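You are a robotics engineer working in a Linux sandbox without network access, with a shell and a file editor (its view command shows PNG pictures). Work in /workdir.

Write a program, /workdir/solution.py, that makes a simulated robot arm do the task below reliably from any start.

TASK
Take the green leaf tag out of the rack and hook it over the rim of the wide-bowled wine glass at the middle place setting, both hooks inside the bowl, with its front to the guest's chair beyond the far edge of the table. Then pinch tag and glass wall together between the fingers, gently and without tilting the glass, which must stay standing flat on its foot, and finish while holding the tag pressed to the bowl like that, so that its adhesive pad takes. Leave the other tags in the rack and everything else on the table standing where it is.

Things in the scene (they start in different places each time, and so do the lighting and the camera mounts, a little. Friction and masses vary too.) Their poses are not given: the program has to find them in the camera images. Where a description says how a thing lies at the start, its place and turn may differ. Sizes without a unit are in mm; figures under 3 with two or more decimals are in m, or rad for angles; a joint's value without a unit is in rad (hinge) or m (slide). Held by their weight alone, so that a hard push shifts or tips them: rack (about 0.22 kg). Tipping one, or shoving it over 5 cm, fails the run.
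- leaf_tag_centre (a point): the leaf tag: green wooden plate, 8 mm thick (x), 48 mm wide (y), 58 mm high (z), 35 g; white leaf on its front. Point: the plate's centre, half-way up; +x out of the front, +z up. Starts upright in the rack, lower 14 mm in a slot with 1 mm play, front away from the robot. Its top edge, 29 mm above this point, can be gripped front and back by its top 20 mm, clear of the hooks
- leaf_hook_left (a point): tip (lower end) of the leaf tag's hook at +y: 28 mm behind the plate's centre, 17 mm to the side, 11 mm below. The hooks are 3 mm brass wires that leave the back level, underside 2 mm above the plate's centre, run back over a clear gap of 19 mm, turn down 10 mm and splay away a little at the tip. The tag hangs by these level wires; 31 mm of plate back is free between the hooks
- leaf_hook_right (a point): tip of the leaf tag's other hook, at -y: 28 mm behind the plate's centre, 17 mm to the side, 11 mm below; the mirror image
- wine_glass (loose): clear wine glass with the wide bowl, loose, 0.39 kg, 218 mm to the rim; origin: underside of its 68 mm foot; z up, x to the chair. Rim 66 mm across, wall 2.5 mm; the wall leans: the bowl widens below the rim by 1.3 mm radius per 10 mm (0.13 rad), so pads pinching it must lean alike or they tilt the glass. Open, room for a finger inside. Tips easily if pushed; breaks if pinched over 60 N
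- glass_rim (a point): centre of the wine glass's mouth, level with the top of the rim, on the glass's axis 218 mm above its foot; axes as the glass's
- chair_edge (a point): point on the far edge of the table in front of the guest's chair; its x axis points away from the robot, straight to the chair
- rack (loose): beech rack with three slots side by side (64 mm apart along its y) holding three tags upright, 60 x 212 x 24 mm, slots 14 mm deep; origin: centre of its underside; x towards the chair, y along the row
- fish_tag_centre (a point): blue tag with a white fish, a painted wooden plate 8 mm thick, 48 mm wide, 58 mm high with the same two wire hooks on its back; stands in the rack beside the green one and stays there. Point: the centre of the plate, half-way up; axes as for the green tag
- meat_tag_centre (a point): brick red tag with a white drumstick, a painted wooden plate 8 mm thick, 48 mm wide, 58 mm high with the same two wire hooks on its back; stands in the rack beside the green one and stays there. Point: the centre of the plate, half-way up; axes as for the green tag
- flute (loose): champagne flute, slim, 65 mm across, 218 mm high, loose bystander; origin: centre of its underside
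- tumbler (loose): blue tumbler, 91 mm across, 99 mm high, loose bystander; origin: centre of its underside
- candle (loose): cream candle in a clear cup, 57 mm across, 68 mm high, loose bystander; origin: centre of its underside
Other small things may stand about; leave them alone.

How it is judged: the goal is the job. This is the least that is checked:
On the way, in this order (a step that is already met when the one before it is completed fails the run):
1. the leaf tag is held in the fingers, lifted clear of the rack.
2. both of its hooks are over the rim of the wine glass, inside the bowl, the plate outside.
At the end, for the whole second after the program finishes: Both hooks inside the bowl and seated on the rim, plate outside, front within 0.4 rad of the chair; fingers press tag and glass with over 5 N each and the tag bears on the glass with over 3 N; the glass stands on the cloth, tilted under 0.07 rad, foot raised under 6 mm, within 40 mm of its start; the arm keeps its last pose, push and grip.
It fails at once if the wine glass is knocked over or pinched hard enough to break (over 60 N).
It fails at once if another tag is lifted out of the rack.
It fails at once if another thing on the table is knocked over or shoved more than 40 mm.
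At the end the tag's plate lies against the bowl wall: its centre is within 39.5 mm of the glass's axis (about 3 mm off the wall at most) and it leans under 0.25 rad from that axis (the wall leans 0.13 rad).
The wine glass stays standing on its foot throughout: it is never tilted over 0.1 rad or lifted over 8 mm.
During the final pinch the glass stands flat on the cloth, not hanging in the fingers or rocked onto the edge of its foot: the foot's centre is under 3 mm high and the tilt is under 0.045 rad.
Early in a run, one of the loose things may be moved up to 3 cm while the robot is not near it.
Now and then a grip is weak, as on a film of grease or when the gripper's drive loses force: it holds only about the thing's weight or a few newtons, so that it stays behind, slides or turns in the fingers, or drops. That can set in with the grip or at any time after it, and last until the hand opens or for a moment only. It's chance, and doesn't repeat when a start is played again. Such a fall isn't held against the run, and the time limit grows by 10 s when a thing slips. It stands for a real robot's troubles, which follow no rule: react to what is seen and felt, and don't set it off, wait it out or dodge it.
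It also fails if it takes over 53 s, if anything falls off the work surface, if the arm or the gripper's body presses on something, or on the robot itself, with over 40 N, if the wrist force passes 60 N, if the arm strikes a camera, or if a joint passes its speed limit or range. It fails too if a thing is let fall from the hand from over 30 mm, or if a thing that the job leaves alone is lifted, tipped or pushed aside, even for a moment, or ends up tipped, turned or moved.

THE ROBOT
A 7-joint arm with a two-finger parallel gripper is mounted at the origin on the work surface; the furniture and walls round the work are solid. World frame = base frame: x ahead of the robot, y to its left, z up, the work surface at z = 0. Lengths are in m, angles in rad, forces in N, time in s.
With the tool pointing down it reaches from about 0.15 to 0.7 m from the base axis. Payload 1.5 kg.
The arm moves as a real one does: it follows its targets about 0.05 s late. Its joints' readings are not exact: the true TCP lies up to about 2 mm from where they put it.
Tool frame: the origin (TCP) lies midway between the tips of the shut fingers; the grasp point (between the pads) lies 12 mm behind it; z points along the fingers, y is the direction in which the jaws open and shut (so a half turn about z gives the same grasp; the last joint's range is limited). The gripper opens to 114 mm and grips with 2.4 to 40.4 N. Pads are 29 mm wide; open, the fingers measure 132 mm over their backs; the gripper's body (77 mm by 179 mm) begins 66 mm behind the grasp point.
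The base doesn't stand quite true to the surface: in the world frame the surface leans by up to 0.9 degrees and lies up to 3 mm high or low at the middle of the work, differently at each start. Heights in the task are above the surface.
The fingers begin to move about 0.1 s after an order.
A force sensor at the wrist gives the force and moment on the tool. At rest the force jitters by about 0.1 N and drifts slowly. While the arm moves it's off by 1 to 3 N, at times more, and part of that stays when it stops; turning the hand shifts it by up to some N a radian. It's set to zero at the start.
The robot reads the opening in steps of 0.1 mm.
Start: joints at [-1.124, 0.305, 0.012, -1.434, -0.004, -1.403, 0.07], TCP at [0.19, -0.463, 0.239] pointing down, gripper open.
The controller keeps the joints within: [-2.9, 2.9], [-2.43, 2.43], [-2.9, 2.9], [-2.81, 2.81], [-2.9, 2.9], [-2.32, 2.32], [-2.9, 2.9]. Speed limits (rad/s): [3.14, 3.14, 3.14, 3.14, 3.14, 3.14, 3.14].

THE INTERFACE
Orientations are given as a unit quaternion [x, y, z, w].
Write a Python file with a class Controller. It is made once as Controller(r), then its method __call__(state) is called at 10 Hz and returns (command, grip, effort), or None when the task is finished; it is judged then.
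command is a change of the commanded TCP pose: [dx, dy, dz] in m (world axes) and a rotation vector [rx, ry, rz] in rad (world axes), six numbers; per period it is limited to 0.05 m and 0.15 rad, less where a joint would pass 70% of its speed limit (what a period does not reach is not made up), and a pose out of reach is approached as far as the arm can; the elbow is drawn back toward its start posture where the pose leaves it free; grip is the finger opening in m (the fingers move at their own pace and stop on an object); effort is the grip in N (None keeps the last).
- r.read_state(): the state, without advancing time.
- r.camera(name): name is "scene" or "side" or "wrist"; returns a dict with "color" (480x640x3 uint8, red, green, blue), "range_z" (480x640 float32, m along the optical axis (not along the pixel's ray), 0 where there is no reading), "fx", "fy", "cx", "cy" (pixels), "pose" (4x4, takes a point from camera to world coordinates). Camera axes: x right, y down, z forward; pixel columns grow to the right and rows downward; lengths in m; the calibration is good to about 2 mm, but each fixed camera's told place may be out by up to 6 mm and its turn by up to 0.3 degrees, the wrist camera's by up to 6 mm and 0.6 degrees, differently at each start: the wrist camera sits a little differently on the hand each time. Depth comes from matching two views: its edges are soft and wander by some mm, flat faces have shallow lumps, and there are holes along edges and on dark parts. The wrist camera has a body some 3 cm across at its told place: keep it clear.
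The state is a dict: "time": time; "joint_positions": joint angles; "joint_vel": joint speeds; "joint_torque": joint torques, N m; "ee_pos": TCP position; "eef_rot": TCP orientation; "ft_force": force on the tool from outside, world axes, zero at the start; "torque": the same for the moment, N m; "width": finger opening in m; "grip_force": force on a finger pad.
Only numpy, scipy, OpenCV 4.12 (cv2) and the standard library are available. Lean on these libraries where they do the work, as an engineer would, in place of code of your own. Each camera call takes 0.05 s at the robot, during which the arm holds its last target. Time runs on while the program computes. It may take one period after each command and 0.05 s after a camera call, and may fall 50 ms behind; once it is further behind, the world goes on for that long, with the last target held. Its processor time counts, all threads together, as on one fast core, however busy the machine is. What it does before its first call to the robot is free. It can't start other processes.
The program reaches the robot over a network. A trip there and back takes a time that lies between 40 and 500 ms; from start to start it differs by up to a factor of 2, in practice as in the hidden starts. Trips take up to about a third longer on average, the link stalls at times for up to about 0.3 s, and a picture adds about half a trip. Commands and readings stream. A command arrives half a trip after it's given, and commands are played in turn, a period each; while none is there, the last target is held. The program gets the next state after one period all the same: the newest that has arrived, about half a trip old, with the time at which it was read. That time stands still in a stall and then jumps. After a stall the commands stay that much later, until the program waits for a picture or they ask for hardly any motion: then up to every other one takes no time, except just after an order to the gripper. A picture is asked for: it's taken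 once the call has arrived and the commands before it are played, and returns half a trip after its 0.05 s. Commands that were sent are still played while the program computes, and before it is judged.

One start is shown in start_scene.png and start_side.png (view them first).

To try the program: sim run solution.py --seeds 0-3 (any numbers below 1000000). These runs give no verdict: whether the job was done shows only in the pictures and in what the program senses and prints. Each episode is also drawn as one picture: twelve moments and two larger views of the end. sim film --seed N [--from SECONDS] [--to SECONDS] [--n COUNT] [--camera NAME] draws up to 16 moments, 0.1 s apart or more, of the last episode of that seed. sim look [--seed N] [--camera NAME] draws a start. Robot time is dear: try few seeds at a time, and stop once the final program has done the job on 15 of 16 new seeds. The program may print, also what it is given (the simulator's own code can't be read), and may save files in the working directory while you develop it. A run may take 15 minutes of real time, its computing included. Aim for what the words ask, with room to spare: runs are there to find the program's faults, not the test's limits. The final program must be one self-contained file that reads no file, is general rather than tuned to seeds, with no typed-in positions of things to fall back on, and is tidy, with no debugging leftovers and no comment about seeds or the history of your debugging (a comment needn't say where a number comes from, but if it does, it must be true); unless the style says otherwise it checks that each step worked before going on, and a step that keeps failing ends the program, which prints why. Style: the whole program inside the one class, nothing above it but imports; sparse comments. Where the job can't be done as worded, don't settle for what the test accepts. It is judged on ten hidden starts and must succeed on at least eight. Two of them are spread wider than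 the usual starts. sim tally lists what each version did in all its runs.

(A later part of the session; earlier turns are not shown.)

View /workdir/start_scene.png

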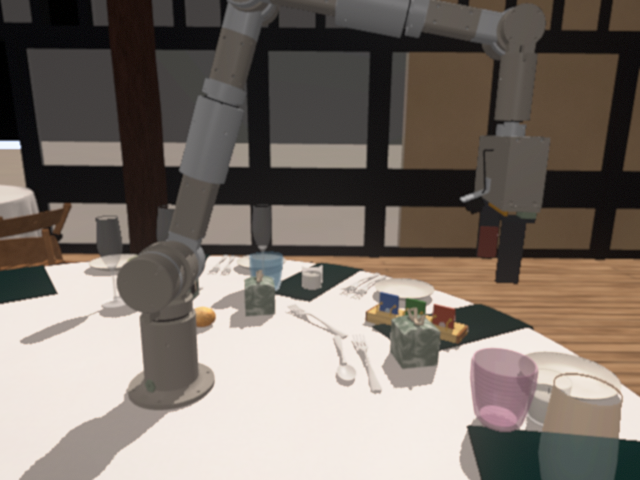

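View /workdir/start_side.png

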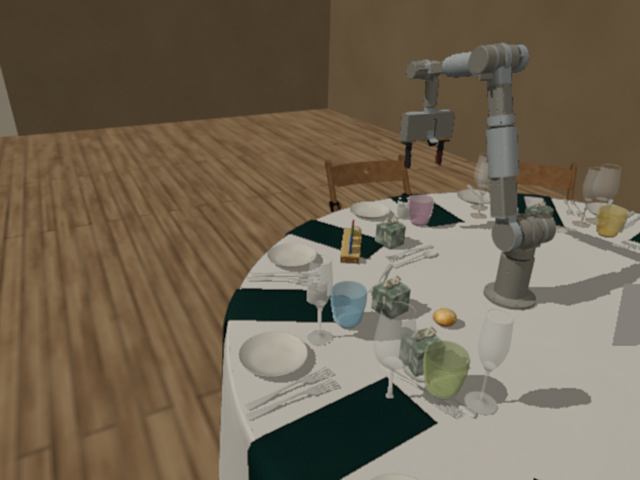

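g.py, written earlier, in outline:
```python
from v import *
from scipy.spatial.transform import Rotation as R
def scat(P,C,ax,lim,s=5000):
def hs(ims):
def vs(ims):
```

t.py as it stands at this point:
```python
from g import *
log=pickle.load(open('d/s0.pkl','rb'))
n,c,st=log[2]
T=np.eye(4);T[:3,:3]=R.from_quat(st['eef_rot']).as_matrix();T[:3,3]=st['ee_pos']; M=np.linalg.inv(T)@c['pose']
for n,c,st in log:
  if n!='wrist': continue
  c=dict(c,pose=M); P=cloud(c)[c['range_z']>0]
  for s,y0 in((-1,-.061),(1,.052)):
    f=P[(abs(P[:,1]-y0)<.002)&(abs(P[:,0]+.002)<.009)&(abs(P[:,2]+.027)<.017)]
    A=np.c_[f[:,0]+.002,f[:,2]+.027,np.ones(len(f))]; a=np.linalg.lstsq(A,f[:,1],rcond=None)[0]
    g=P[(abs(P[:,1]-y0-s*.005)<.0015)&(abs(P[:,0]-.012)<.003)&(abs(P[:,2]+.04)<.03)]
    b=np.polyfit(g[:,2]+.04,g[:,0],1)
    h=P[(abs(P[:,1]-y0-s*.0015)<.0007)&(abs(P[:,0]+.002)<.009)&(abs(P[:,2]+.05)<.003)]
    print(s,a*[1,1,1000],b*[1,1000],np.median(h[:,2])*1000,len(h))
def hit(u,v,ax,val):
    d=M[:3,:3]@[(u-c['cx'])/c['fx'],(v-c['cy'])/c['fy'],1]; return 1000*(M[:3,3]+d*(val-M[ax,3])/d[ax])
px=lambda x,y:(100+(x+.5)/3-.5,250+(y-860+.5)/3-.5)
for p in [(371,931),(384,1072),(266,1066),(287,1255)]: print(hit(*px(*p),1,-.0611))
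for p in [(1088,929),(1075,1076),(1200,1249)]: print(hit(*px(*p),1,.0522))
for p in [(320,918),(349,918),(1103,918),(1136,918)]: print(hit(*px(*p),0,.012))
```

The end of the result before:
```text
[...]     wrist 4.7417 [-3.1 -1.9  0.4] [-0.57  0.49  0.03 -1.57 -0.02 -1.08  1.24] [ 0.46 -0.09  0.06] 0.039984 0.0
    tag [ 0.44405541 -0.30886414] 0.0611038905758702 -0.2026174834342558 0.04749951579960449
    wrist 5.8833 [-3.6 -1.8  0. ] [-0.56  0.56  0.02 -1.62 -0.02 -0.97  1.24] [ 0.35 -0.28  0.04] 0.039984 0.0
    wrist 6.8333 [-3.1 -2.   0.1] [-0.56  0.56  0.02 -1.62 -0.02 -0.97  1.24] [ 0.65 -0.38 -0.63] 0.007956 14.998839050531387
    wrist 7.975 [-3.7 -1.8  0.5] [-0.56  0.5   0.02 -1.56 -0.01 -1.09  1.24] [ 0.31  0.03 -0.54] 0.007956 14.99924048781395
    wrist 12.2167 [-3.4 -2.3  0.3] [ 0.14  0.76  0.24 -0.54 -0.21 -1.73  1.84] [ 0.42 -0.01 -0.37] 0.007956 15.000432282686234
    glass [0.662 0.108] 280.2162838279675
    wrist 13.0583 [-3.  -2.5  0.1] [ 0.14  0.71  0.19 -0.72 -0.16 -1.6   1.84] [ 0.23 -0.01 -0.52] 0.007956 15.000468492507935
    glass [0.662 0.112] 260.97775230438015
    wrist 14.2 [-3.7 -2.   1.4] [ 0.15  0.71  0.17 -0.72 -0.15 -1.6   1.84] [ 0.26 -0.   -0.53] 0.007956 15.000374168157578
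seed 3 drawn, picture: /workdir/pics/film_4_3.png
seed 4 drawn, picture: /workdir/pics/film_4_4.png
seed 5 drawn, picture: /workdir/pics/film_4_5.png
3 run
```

```bash
cd /workdir; ls d; cat > t.py <<'E'
from g import *
rows=[]
for f in ('r1','r2','r3'):
    log,tr=pickle.load(open('d/%s.pkl'%f,'rb'))
    for n,c,st in log[2:]:
        T=np.eye(4);T[:3,:3]=R.from_quat(st['eef_rot']).as_matrix();T[:3,3]=st['ee_pos']; M=np.linalg.inv(T)@c['pose']; print(f,M[:3,3],R.from_matrix(M[:3,:3]).as_euler('xyz'))
    rows.append([log[i][1]['color'][:400,:,::-1] for i in (3,4,7,9)])
cv2.imwrite('a.png',np.hstack([np.vstack(r) for r in rows]))
log,tr=pickle.load(open('d/r1.pkl','rb'))
for st,p,q,w in tr: print('%.2f'%st['time'],(p*1000).round(1),((st['ee_pos']-p)*1000).round(1),((R.from_quat(st['eef_rot'])*R.from_quat(q).inv()).as_rotvec()*1000).round(1),st['ft_force'].round(2),st['width'],round(st['grip_force'],1))
E
python3 t.py
```

View /workdir/a.png

```text
r1.pkl
r2.pkl
r3.pkl
s0.pkl
r1 [ 0.0691 -0.0147 -0.1641] [-0.2473 -0.0007  1.5707]
r1 [ 0.069  -0.0145 -0.1641] [-0.2474 -0.0008  1.5711]
r1 [ 0.069  -0.0147 -0.164 ] [-0.2472 -0.0005  1.5703]
r1 [ 0.0691 -0.0147 -0.1641] [-0.2473 -0.0006  1.5707]
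r1 [ 0.0691 -0.0147 -0.1641] [-0.2473 -0.0008  1.5705]
r1 [ 0.0689 -0.0148 -0.1641] [-0.2475 -0.0009  1.5704]
r1 [ 0.0691 -0.0147 -0.164 ] [-0.2475 -0.0005  1.5708]
r1 [ 0.0689 -0.0148 -0.164 ] [-0.2477 -0.0007  1.5706]
r1 [ 0.0691 -0.0146 -0.1643] [-0.2474 -0.0009  1.5707]
r2 [ 0.0691 -0.0147 -0.1641] [-0.2473 -0.0007  1.5707]
r2 [ 0.0701 -0.0141 -0.1643] [-0.2463 -0.0027  1.5738]
r2 [ 0.0692 -0.0148 -0.1644] [-0.2465 -0.0013  1.5704]
r2 [ 0.0694 -0.0149 -0.1643] [-0.2459 -0.0014  1.5692]
r2 [ 0.0691 -0.0147 -0.1641] [-0.2474 -0.0006  1.5704]
r2 [ 0.0691 -0.0141 -0.1639] [-0.2479 -0.0003  1.5716]
r2 [ 0.0693 -0.0146 -0.1643] [-0.247  -0.0008  1.5707]
r2 [ 0.0689 -0.0148 -0.1637] [-0.2472 -0.      1.5707]
r2 [ 0.0691 -0.0145 -0.1637] [-0.2469  0.0003  1.5707]
r3 [ 0.0691 -0.0146 -0.1641] [-0.2473 -0.0005  1.5708]
r3 [ 0.0689 -0.0146 -0.1642] [-0.2474 -0.0011  1.571 ]
r3 [ 0.069  -0.0147 -0.164 ] [-0.2472 -0.0005  1.5702]
r3 [ 0.0691 -0.0147 -0.1641] [-0.2473 -0.0007  1.5708]
r3 [ 0.0691 -0.0148 -0.1641] [-0.2473 -0.0008  1.5694]
r3 [ 0.0691 -0.0146 -0.164 ] [-0.2474 -0.0004  1.5707]
r3 [ 0.0691 -0.0146 -0.1642] [-0.2471 -0.0009  1.5708]
r3 [ 0.0692 -0.0149 -0.1637] [-0.2472 -0.0005  1.5706]
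r3 [ 0.069  -0.0146 -0.1638] [-0.2471  0.      1.5706]
0.00 [ 194.8 -457.3  237.4] [-2.  -3.  -0.9] [ 0.  -0.   3.8] [0. 0. 0.] 0.11424 0.0
0.61 [ 200.7 -448.5  240. ] [ -8.1 -11.9  -3.5] [-0.1  0.1 14.8] [-0.47 -0.35 -0.03] 0.11424 0.0
0.71 [ 210.3 -434.2  244.3] [-17.2 -25.4  -6. ] [-3.  -0.2 27.7] [-0.21 -0.59 -0.14] 0.114138 0.0
0.81 [ 223.2 -414.9  250.2] [-28.9 -37.8  -8.8] [-2.6  2.9 31.7] [-0.56  0.14 -1.22] 0.114036 0.0
0.91 [ 238.9 -391.4  257.2] [-36.1 -48.1 -11.5] [-3.3  3.  42.5] [-0.41  0.96 -0.5 ] 0.114036 0.0
1.01 [ 256.8 -364.5  265.3] [-39.  -55.8 -14. ] [-3.1  0.6 58.1] [ 0.09  0.23 -0.96] 0.114036 0.0
1.11 [ 276.2 -335.4  274.1] [-42.8 -61.8 -15.7] [-3.2  0.9 68.5] [ 0.72 -0.63 -1.18] 0.114036 0.0
1.21 [ 296.4 -305.2  283.2] [-45.8 -66.  -16.6] [-3.1  0.8 70.8] [-0.14 -0.63 -1.19] 0.114036 0.0
1.31 [ 316.6 -274.9  292.4] [-46.3 -67.3 -17. ] [-3.   0.4 71.5] [ 0.17 -0.92 -0.25] 0.114036 0.0
1.41 [ 336.1 -245.8  301.1] [-44.8 -65.5 -16.6] [-2.6  0.4 69.9] [ 0.51 -0.89 -1.28] 0.114036 0.0
1.51 [ 354.  -219.   309.2] [-42.2 -60.9 -16. ] [-1.2  1.1 67.5] [-0.73 -1.08 -1.45] 0.114036 0.0
1.61 [ 369.7 -195.4  316.3] [-40.3 -54.1 -15.9] [ 2.3  6.4 59.4] [-1.   -0.8   1.36] 0.114036 0.0
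1.71 [ 382.5 -176.1  322.1] [-34.9 -46.6 -13.7] [ 1.2  5.8 49.7] [ 1.48 -0.64  0.93] 0.114036 0.0
1.81 [ 392.1 -161.8  326.4] [-28.7 -36.8 -10.6] [ 0.8  6.  38.6] [ 0.7  -0.94 -0.82] 0.114036 0.0
1.91 [ 398.  -153.   329.1] [-21.9 -25.5  -5.8] [-1.1  3.8 25.8] [ 0.02 -1.1  -0.53] 0.114036 0.0
2.01 [ 400. -150.  330.] [-14.2 -13.4  -1.6] [-1.8  2.9 10.5] [-0.58  0.5   0.07] 0.114036 0.0
2.11 [ 400. -150.  330.] [-7.9 -3.7  1.4] [-1.9  2.9 -2. ] [-1.06  0.16  0.46] 0.114036 0.0
2.21 [ 400. -150.  330.] [-4.7  0.3  2.6] [-2.2  3.2 -3.5] [-0.22  0.05 -0.19] 0.114036 0.0
2.31 [ 400. -150.  330.] [-4.1 -0.4  2.6] [-2.7  4.3 -5.2] [-0.06 -0.37 -0.37] 0.114036 0.0
2.41 [ 400. -150.  330.] [-4.  -1.7  2.3] [-2.8  5.1 -7.2] [-0.32 -0.5   0.04] 0.114036 0.0
2.51 [ 400.5 -151.6  327.7] [-4.2 -0.7  4.4] [-2.9  5.5 -6. ] [-0.28 -0.38 -0.45] 0.114036 0.0
2.76 [ 401.9 -156.3  320.9] [-5.3  3.8 11.1] [-2.7  5.8 -2.4] [-0.28 -0.1  -0.11] 0.114036 0.0
2.86 [ 404.2 -164.   309.9] [-7.2 10.2 20.9] [-2.6  5.8  1.3] [-0.18 -0.25 -0.01] 0.11271 0.0
2.96 [ 407.4 -174.3  295. ] [-8.2 16.  30.9] [-3.3  2.8  4.6] [ 0.02 -0.36 -0.14] 0.10353 0.0
3.06 [ 411.2 -186.9  276.9] [-9.4 21.9 37.8] [-2.5  2.8  8.6] [-0.87 -0.83 -0.08] 0.092514 0.0
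3.16 [ 415.5 -201.3  256.2] [-10.6  27.   43.6] [-1.5  3.6 12. ] [-1.06  0.38 -0.6 ] 0.081294 0.0
3.26 [ 420.2 -216.9  233.8] [-11.5  30.4  48.3] [-1.6  3.7 13.9] [ 0.43  0.   -0.18] 0.06997199999999999 0.0
3.36 [ 425.2 -233.1  210.5] [-11.7  32.4  51.2] [-1.9  2.8 15. ] [-0.49 -1.48 -0.94] 0.05865 0.0
3.46 [ 430.1 -249.3  187.1] [-11.3  32.9  52.3] [-2.6  1.4 15.4] [-1.11  0.11 -0.59] 0.047328 0.0
3.56 [ 434.8 -264.9  164.7] [-11.   32.3  51.5] [-2.8  1.4 15. ] [-0.98  0.36  0.2 ] 0.040902 0.0
3.66 [ 439.1 -279.3  144.1] [-10.4  30.3  48.7] [-2.9  1.5 13.9] [ 0.53 -0.71 -0.27] 0.040086 0.0
3.76 [ 442.9 -291.9  125.9] [-9.5 27.2 44.2] [-2.9  1.8 12.2] [ 0.09 -0.17 -0.14] 0.039984 0.0
3.86 [ 446.1 -302.2  111.1] [-8.8 23.2 37.6] [-2.4  3.   9.9] [-0.1   0.41 -1.03] 0.039984 0.0
3.96 [ 448.4 -309.9  100. ] [-9.  18.9 28.8] [-0.3  7.1  7.1] [-0.2  -0.89 -0.01] 0.039984 0.0
4.06 [ 449.8 -314.6   93.2] [-8.  13.1 19.7] [0.4 8.4 3.5] [ 0.37 -1.64  0.32] 0.039984 0.0
4.16 [ 450.3 -316.2   90.9] [-6.5  6.2 10.8] [ 0.4  9.  -0.7] [ 0.51 -0.16 -0.63] 0.039984 0.0
4.26 [ 450.3 -316.2   90.9] [-5.2 -0.2  4.1] [-0.5  7.8 -5.4] [ 0.04 -0.58 -0.42] 0.039984 0.0
4.36 [ 450.3 -316.2   90.9] [-5.1 -3.   1.8] [-1.   8.1 -7.1] [-0.53 -0.72 -0.27] 0.039984 0.0
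4.46 [ 450.3 -316.2   90.9] [-3.8 -3.2  2. ] [-2.6  6.  -5.8] [-0.76 -0.13  0.32] 0.039984 0.0
4.56 [ 450.3 -316.2   90.9] [-2.8 -1.9  2.1] [-2.7  5.7 -2.9] [-0.64 -0.18 -0.19] 0.039984 0.0
4.66 [ 450.4 -316.4   87.7] [-2.8 -1.8  5.4] [-2.6  5.2 -3.4] [-0.35 -0.06 -0.04] 0.039984 0.0
4.91 [ 450.6 -316.8   79. ] [-3.3 -1.7 14.2] [-2.5  5.  -6.2] [-0.53  0.18 -0.14] 0.039984 0.0
5.01 [ 451.  -317.4   67. ] [-2.9 -2.  24.4] [-3.4  3.7 -8.1] [-0.17 -0.1  -0.  ] 0.039984 0.0
5.11 [ 451.3 -318.    55. ] [-1.6 -2.8 29.1] [-5.5  0.3 -8.9] [ 0.39 -1.29 -0.04] 0.039984 0.0
5.21 [ 451.5 -318.4   46.3] [-2.7 -2.1 25.3] [-3.3  3.4 -8.6] [-0.7  -0.9  -0.56] 0.039984 0.0
5.31 [ 451.6 -318.6   43.1] [-2.8 -2.2 15.8] [-2.5  4.1 -7.4] [ 0.66 -0.8  -0.99] 0.039984 0.0
5.41 [ 451.6 -318.6   43.1] [-3.2 -2.1  6.1] [-1.3  5.8 -6. ] [-0.27 -0.27 -0.27] 0.039984 0.0
5.51 [ 451.6 -318.6   43.1] [-3.5 -2.2  2.1] [-1.   6.8 -5.3] [-0.34 -0.3  -0.9 ] 0.039984 0.0
5.61 [ 451.6 -318.6   43.1] [-3.3 -2.6  1.8] [-2.3  5.9 -4.8] [-0.07 -0.2   0.06] 0.039984 0.0
5.71 [ 451.6 -318.6   43.1] [-3.3 -2.5  1.8] [-2.3  5.8 -4.9] [-0.01 -0.09  0.12] 0.039984 0.0
5.81 [ 451.6 -318.6   43.1] [-3.3 -2.4  1.8] [-2.1  5.9 -4.9] [-0.06 -0.25 -0.16] 0.039984 0.0
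6.06 [ 451.6 -318.6   43.1] [-3.4 -2.3  1.8] [-1.9  5.9 -4.9] [-0.22 -0.28 -0.15] 0.039984 0.0
6.16 [ 451.6 -318.6   43.1] [-3.4 -2.3  1.8] [-1.9  5.9 -5. ] [-0.02 -0.25 -0.22] 0.03876 0.0
6.26 [ 451.6 -318.6   43.1] [-3.5 -2.3  1.8] [-1.9  5.9 -5. ] [-0.03 -0.06 -0.12] 0.02958 0.0
6.36 [ 451.6 -318.6   43.1] [-3.5 -2.2  1.9] [-1.9  6.  -5. ] [ 0.02 -0.12 -0.22] 0.018462 0.0
6.46 [ 451.6 -318.6   43.1] [-2.9 -2.2  1.9] [-1.9  3.9 -4.9] [ 2.86 -0.6  -1.48] 0.007956 15.6
6.56 [ 451.6 -318.6   43.1] [-3.8 -2.1  1.9] [-1.4  6.5 -2.7] [-0.27  0.14  0.25] 0.007956 15.0
6.66 [ 451.6 -318.6   43.1] [-3.8 -2.1  1.9] [-1.7  6.3 -3.3] [-0.12  0.01 -0.34] 0.007956 15.0
6.76 [ 451.6 -318.6   46.3] [-3.8 -2.  -1.3] [-1.6  6.4 -3.6] [-0.09  0.04 -0.28] 0.007956 15.0
7.01 [ 451.6 -318.6   55.1] [ -3.8  -2.  -10.1] [-1.4  6.7 -4.5] [-0.24 -0.12 -0.22] 0.007956 15.0
7.11 [ 451.6 -318.6   67.1] [ -4.1  -1.8 -21.1] [ 0.3  9.1 -6.8] [ 0.26 -0.4  -0.91] 0.007956 15.0
7.21 [ 451.6 -318.6   79.1] [ -4.6  -1.4 -27. ] [ 2.5 12.4 -8.2] [ 0.04  0.14 -1.4 ] 0.007956 15.0
7.31 [ 451.6 -318.6   87.9] [ -4.1  -1.8 -23.2] [ 1.3 10.8 -6.9] [-0.4  -0.73 -1.11] 0.007956 15.0
7.41 [ 451.6 -318.6   91.1] [ -3.6  -2.3 -12.9] [-0.8  8.1 -6.3] [-0.22 -0.12 -0.88] 0.007956 15.0
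7.51 [ 451.6 -318.6   91.1] [-3.3 -2.5 -2.5] [-2.1  6.3 -6. ] [ 0.41 -0.07 -0.32] 0.007956 15.0
7.61 [ 451.6 -318.6   91.1] [-3.1 -2.6  1.9] [-2.7  5.2 -5.7] [-0.38 -0.28 -0.1 ] 0.007956 15.0
7.71 [ 451.6 -318.6   91.1] [-3.3 -2.4  2.2] [-2.1  5.6 -5.5] [-0.26 -0.27 -0.82] 0.007956 15.0
7.81 [ 451.6 -318.6   91.1] [-3.3 -2.3  2.2] [-1.8  5.7 -5.3] [-0.53 -0.52 -0.68] 0.007956 15.0
7.91 [ 451.6 -318.6   95.3] [-3.2 -2.3 -2. ] [-1.7  5.5 -5.1] [-0.41 -0.25 -0.59] 0.007956 15.0
8.16 [ 451.6 -318.6  107.7] [ -3.4  -2.5 -14.3] [-2.   5.5 -5.4] [-0.15 -0.43 -0.91] 0.007956 15.0
8.26 [ 451.6 -318.6  127.1] [ -3.9  -2.  -31.2] [-0.4  7.9 -5.2] [-0.94  0.07 -1.44] 0.007956 15.0
8.36 [ 451.6 -318.6  152.1] [ -4.3  -1.9 -45.1] [-0.   9.4 -5.3] [ 0.2  -0.36 -1.01] 0.007956 15.0
8.46 [ 451.6 -318.6  180.7] [ -3.9  -2.4 -54.6] [-1.7  7.8 -5.7] [ 0.29 -0.22 -0.84] 0.007956 15.0
8.56 [ 451.6 -318.6  210.4] [ -3.7  -2.5 -59.9] [-2.2  7.4 -5.8] [ 1.14 -0.58 -1.23] 0.007956 15.0
8.66 [ 451.6 -318.6  238.9] [ -3.3  -2.1 -60.1] [-2.   6.4 -5.4] [-0.16  0.49 -0.64] 0.007956 15.0
8.76 [ 451.6 -318.6  263.9] [ -3.   -2.  -55.3] [-2.   5.4 -4.6] [-0.1  -0.08 -0.87] 0.007956 15.0
8.86 [ 451.6 -318.6  283.4] [ -2.9  -2.  -45.8] [-2.4  4.8 -3.7] [-0.46 -0.29 -0.85] 0.007956 15.0
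8.96 [ 451.6 -318.6  295.8] [ -2.9  -2.  -32.5] [-2.7  4.4 -3.6] [ 1.21 -0.42 -0.32] 0.007956 15.0
9.06 [ 451.6 -318.6  300. ] [ -2.9  -1.9 -16.4] [-2.9  4.1 -3.6] [ 0.36  0.85 -0.12] 0.007956 15.0
9.16 [ 451.9 -316.9  300. ] [-3.3 -3.6 -3. ] [-3.1  4.2 -3.9] [ 0.06 -0.09  0.35] 0.007956 15.0
9.26 [ 452.7 -311.8  300. ] [-4.2 -8.7  2.5] [-3.2  5.6 -5. ] [-0.39 -0.23 -0.25] 0.007956 15.0
9.36 [ 454.1 -303.3  300. ] [ -5.3 -16.4   2.8] [-2.6  8.1 -7.5] [-0.61 -0.26 -0.88] 0.007956 15.0
9.46 [ 456.  -291.7  300. ] [ -7.6 -26.1   3.4] [ -3.7   9.5 -13.6] [-0.55 -0.62 -0.15] 0.007956 15.0
9.56 [ 458.4 -276.9  300. ] [-10.  -33.8   3. ] [ -4.   13.7 -17.1] [-0.69 -1.85  0.57] 0.007956 15.0
9.66 [ 461.2 -259.3  300. ] [ -9.2 -37.9   2.6] [ -2.6  13.7 -13.6] [-0.64 -0.69 -0.1 ] 0.007956 15.0
9.76 [ 464.5 -239.1  300. ] [ -9.8 -42.7   2.4] [ -1.9  15.7 -12.7] [-0.15 -0.06  0.37] 0.007956 15.0
9.86 [ 468.2 -216.6  300. ] [-10.8 -47.8   2.4] [ -2.   17.5 -13.5] [-0.14 -0.91 -0.31] 0.007956 15.0
9.96 [ 472.2 -192.   300. ] [-11.3 -52.    2.4] [ -1.6  18.6 -13.1] [-0.22 -1.1  -1.29] 0.007956 15.0
10.06 [ 476.5 -165.6  300. ] [-12.  -55.9   2.5] [ -1.7  19.6 -13.6] [-0.08  0.72 -0.99] 0.007956 15.0
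10.16 [ 481.  -137.9  300. ] [-12.7 -59.1   2.6] [ -1.4  21.1 -13.9] [-0.35 -0.53 -1.58] 0.007956 15.0
10.26 [ 485.6 -109.3  300. ] [-14.2 -61.2   2.6] [ -0.1  24.9 -14.1] [ 0.39 -1.33  0.19] 0.007956 15.0
10.36 [490.4 -80.  300. ] [-14.7 -62.6   2.6] [  0.9  26.  -14.3] [-0.81 -0.82 -0.86] 0.007956 15.0
10.46 [495.2 -50.6 300. ] [-15.1 -63.3   2.7] [  0.7  26.8 -13.9] [-1.68 -0.97 -1.01] 0.007956 15.0
10.56 [500.  -21.3 300. ] [-15.1 -63.2   2.7] [  0.5  26.9 -13.2] [-0.19  0.52 -0.27] 0.007956 15.0
10.66 [504.6   7.3 300. ] [-15.1 -61.9   2.7] [  0.2  26.8 -11.7] [-0.8  -0.25 -1.67] 0.007956 15.0
10.76 [509.1  35.  300. ] [-14.9 -59.1   2.7] [ 0.4 26.4 -8.8] [ 0.06  0.65 -2.21] 0.007956 15.0
10.86 [513.4  61.3 300. ] [-15.2 -57.2   3.1] [-0.8 25.2 -8.2] [ 0.61  0.57 -0.64] 0.007956 15.0
10.96 [517.4  86.  300. ] [-16.9 -54.1   3.1] [-1.7 25.9 -7.1] [-0.89 -0.08 -0.41] 0.007956 15.0
11.06 [521.1 108.5 300. ] [-16.8 -50.5   3.2] [-2.6 24.6 -5.5] [-0.57  0.54  0.3 ] 0.007956 15.0
11.16 [524.4 128.7 300. ] [-16.3 -46.    3.3] [-2.9 23.1 -4.1] [-0.43  0.3  -1.27] 0.007956 15.0
11.26 [527.2 146.3 300. ] [-15.6 -40.9   3.4] [-3.3 21.6 -2.8] [-0.14 -0.05 -0.84] 0.007956 15.0
11.36 [529.6 161.1 300. ] [-14.7 -35.2   3.4] [-3.5 19.8 -1.4] [-0.23  0.12  0.31] 0.007956 15.0
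11.46 [531.5 172.7 300. ] [-13.5 -28.9   3.5] [-3.2 17.1 -0. ] [-1.27 -0.46 -0.53] 0.007956 15.0
11.56 [532.9 181.2 300. ] [-11.3 -22.3   3.5] [-2.8 13.6  0. ] [-0.5   0.31 -0.04] 0.007956 15.0
11.66 [533.7 186.3 300. ] [ -8.7 -15.9   3.1] [-2.7 10.7 -1.3] [ 0.29 -0.89 -0.38] 0.007956 15.0
11.76 [534. 188. 300.] [-6.7 -8.1  2.6] [-1.4  9.  -0.4] [-0.08 -0.04 -0.76] 0.007956 15.0
11.86 [534. 188. 300.] [-5.  -3.4  2.2] [-1.8  7.4 -1.6] [-0.05 -0.07 -1.02] 0.007956 15.0
11.96 [534. 188. 300.] [-3.9 -2.2  2. ] [-2.6  6.2 -3.3] [ 0.03  0.19 -0.93] 0.007956 15.0
12.06 [534. 188. 300.] [-3.5 -2.9  2.1] [-3.1  5.9 -6.3] [-0.31 -0.3  -0.65] 0.007956 15.0
12.16 [534. 188. 300.] [-3.2 -3.6  2.1] [-2.9  6.2 -7.7] [-0.15 -0.26 -0.71] 0.007956 15.0
12.26 [533.  188.  292.5] [-2.  -4.3  9.5] [-2.7  6.4 -8.9] [-0.28 -0.21 -0.29] 0.007956 15.0
12.51 [531.  188.  277.5] [-0.  -3.2 24.5] [-1.7  5.7 -7.1] [-0.91 -0.34 -0.58] 0.007956 15.0
12.61 [530. 188. 270.] [ 2.  -2.  27.2] [ 1.1  0.8 -6.2] [-0.49 -0.21  0.2 ] 0.007956 15.0
12.71 [530. 188. 270.] [-0.1 -1.8 12. ] [-0.3  4.3 -4.3] [ 0.8   1.19 -1.76] 0.007956 15.0
12.81 [530. 188. 270.] [-1.7 -1.6  2.8] [-1.3  5.3 -3.1] [ 0.43 -0.03 -0.77] 0.007956 15.0
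12.91 [530. 188. 270.] [-2.3 -1.6  1.5] [-1.9  5.4 -3.8] [ 0.71  0.05 -0.17] 0.007956 15.0
13.01 [530. 188. 270.] [-2.6 -1.8  1.4] [-1.7  5.5 -4.9] [ 0.32  0.03 -0.06] 0.007956 15.0
13.11 [530. 188. 270.] [-2.8 -2.2  1.4] [-2.   5.9 -5.4] [ 0.23 -0.09 -0.25] 0.007956 15.0
13.36 [530. 188. 270.] [-3.4 -2.6  1.2] [-2.3  7.  -5.7] [-0.16 -0.19 -0.5 ] 0.007956 15.0
13.46 [530. 188. 270.] [-3.6 -2.7  1.2] [-2.4  7.  -5.5] [ 0.17 -0.13 -0.52] 0.007956 15.0
13.56 [530. 188. 270.] [-3.9 -2.7  1.2] [-2.6  7.1 -5.3] [ 0.05 -0.06 -0.8 ] 0.007956 15.0
13.66 [530. 188. 270.] [-4.2 -2.8  1.4] [-2.6  7.2 -5.2] [ 0.04 -0.1  -0.61] 0.007956 15.0
13.76 [530. 188. 270.] [-4.  -2.7  2. ] [-2.1  6.  -5.2] [-0.46 -0.41 -0.36] 0.007956 15.0
13.86 [530. 188. 270.] [-3.8 -2.6  2.6] [-1.7  4.9 -5.3] [-0.31 -0.44 -0.59] 0.007956 15.0
13.96 [530. 188. 270.] [-3.7 -2.5  3.1] [-1.3  4.1 -5.3] [-0.39 -0.12 -0.4 ] 0.007956 15.0
14.06 [530. 188. 270.] [-3.7 -2.5  3.5] [-1.   3.4 -5.3] [-0.7  -0.08 -0.38] 0.007956 15.0
14.16 [530. 188. 270.] [-3.5 -2.5  3.3] [-1.   3.5 -5.3] [-0.48  0.02 -0.45] 0.007956 15.0
14.26 [530. 188. 270.] [-3.5 -2.4  2.8] [-1.3  4.4 -5.3] [-0.32 -0.09 -0.69] 0.007956 15.0
```

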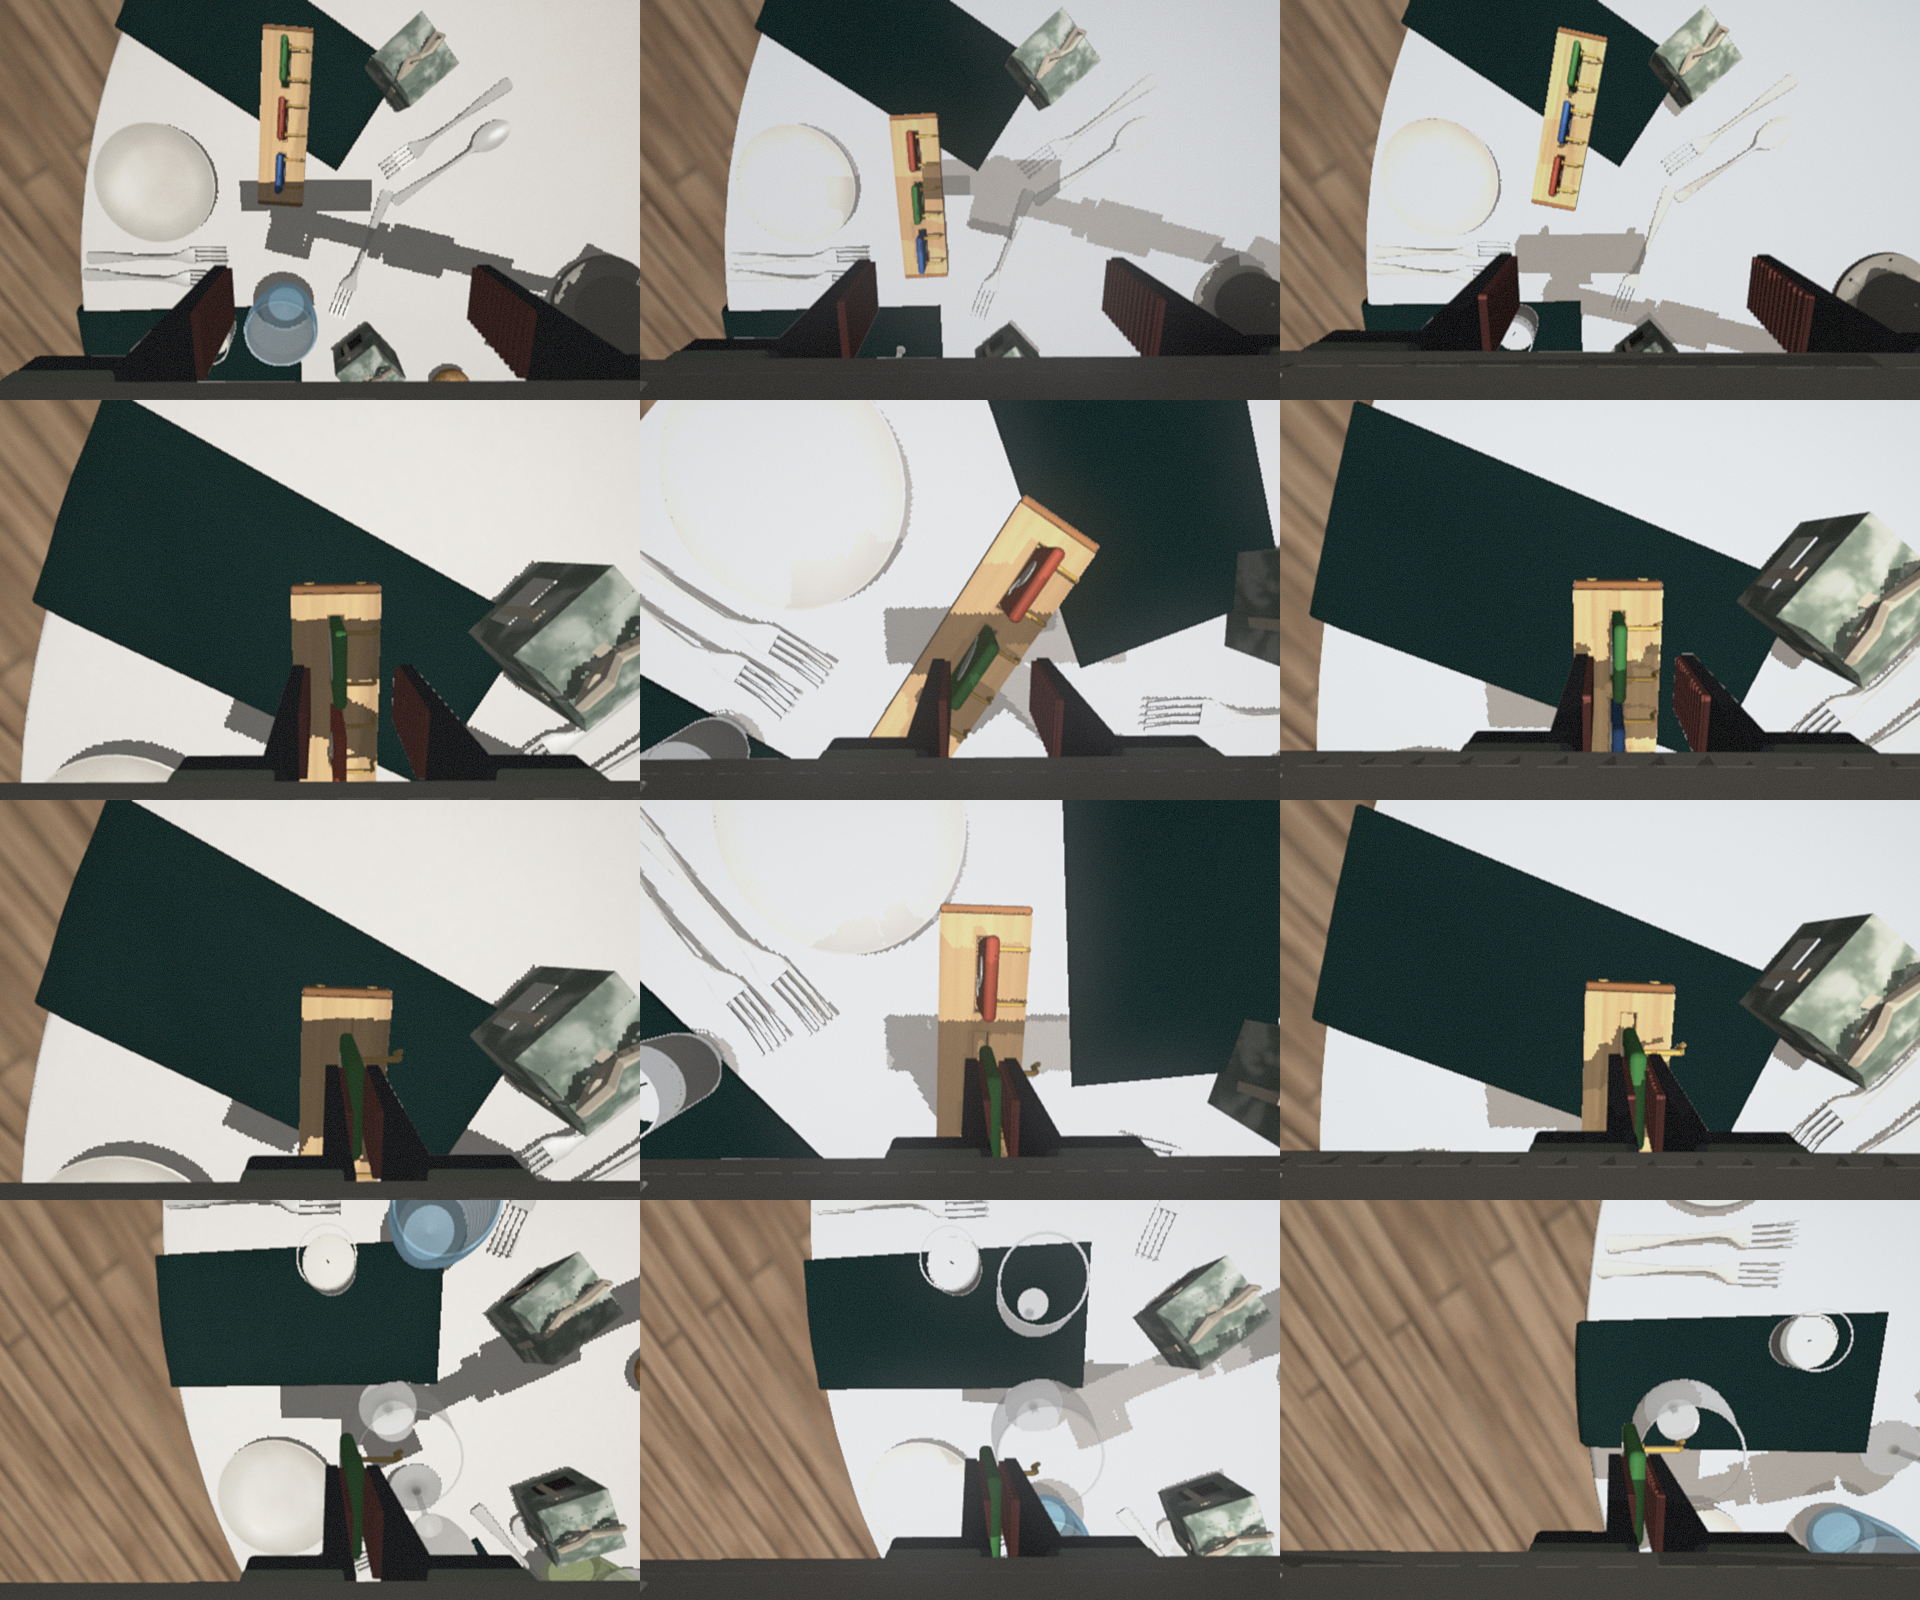

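```bash
cd /workdir; cat > t.py <<'E'
from g import *
offs={'r1':[0.0004856,-0.000287,-0.00438],'r2':[0.001344,-0.00036,0.00283],'r3':[0.00431,0.001036,0.00017]}
rows=[]
for f in ('r1','r2','r3'):
    log,tr=pickle.load(open('d/%s.pkl'%f,'rb')); ims=[]
    for i in (4,7):
        n,c,st=log[i]; k=c['range_z']>0; P=totool(cloud(c)[k],st)-offs[f]; C=np.clip(c['color'][k]*1.5,0,220).astype(np.uint8)
        k=abs(P[:,1])<(.0025 if i==7 else .003)
        ims.append(scat(P[k]*[1,1,-1],C[k],(0,2),((-.035,.035),(-.07,.03)),5000))
        k=(P[:,2]<.045)&(P[:,2]>-.03)
        ims.append(scat(P[k],C[k],(1,0),((-.03,.03),(-.035,.035)),5000))
    ims.append(cv2.resize(c['color'][210:370,300:420,::-1],None,fx=3,fy=3,interpolation=cv2.INTER_CUBIC))
    rows.append(hs(ims))
    for i in (3,4,7,9):
        n,c,st=log[i]; h=cv2.cvtColor(cv2.GaussianBlur(c['color'],(3,3),0),cv2.COLOR_RGB2HSV); 
        col=c['color'].astype(float); m=(col[...,1]>1.2*col[...,0]+3)&(col[...,1]>1.2*col[...,2]+3)&(cloud(c)[...,2]>.035)
        print(f,i,m.sum(),np.percentile(h[m],[5,50,95],axis=0).T.ravel(), np.median(col[m],axis=0))
    c=log[3][1];h=cv2.cvtColor(cv2.GaussianBlur(c['color'],(3,3),0),cv2.COLOR_RGB2HSV); print('napkin',np.percentile(h[20:40,170:210].reshape(-1,3),[5,50,95],axis=0).T.ravel(),'box',np.percentile(h[30:80,390:440].reshape(-1,3),[5,50,95],axis=0).T.ravel())
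cv2.imwrite('a.png',vs(rows))
E
python3 t.py
```

View /workdir/a.png

```text
r1 3 499 [ 45.  60.  90.  20. 104. 114.  22.  85. 125.] [46. 79. 45.]
r1 4 1209 [ 50.  60.  63.  77. 102. 111.  53.  58.  72.] [35. 58. 35.]
r1 7 1590 [ 51.  59.  62.  88. 102. 111.  52.  57.  60.] [35. 57. 34.]
r1 9 1566 [ 53.  59.  62.  76. 101. 110.  52.  58.  61.] [35. 57. 35.]
napkin [ 84.  86.  90. 100. 118. 138.  36.  39.  41.] box [ 19.  49.  58.  17.  25.  42. 113. 147. 186.]
r2 3 266 [ 46.25  58.    90.    22.    93.   113.5   22.25 113.   128.  ] [ 73.  111.5  70. ]
r2 4 887 [49. 55. 57. 75. 90. 98. 62. 82. 97.] [57. 82. 53.]
r2 7 877 [ 48.  58.  60.  75.  94. 101.  61.  80.  84.] [52. 80. 50.]
r2 9 816 [ 55.  61.  63.  61.  80. 109.  74.  87. 129.] [61. 87. 62.]
napkin [ 85.    88.    92.    99.   120.   142.05  33.    35.    38.  ] box [ 18.  51.  60.  15.  22.  39. 132. 167. 204.]
r3 3 535 [ 46.7  59.   91.8  14.  107.  117.3  18.   77.  153. ] [41. 71. 39.]
r3 4 1148 [ 52.    59.    70.    38.35 112.   118.    24.    80.   147.  ] [48. 80. 47.]
r3 7 1484 [ 50.  59.  62.  85. 111. 118.  40.  73. 145.] [43. 74. 42.]
r3 9 1490 [ 51.    59.    62.    56.8  111.   119.    38.45  70.   142.  ] [41. 70. 40.]
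napkin [ 86.  88.  92. 105. 124. 142.  35.  38.  40.] box [ 18.    43.    53.    21.    30.    49.   107.95 169.   214.  ]
```

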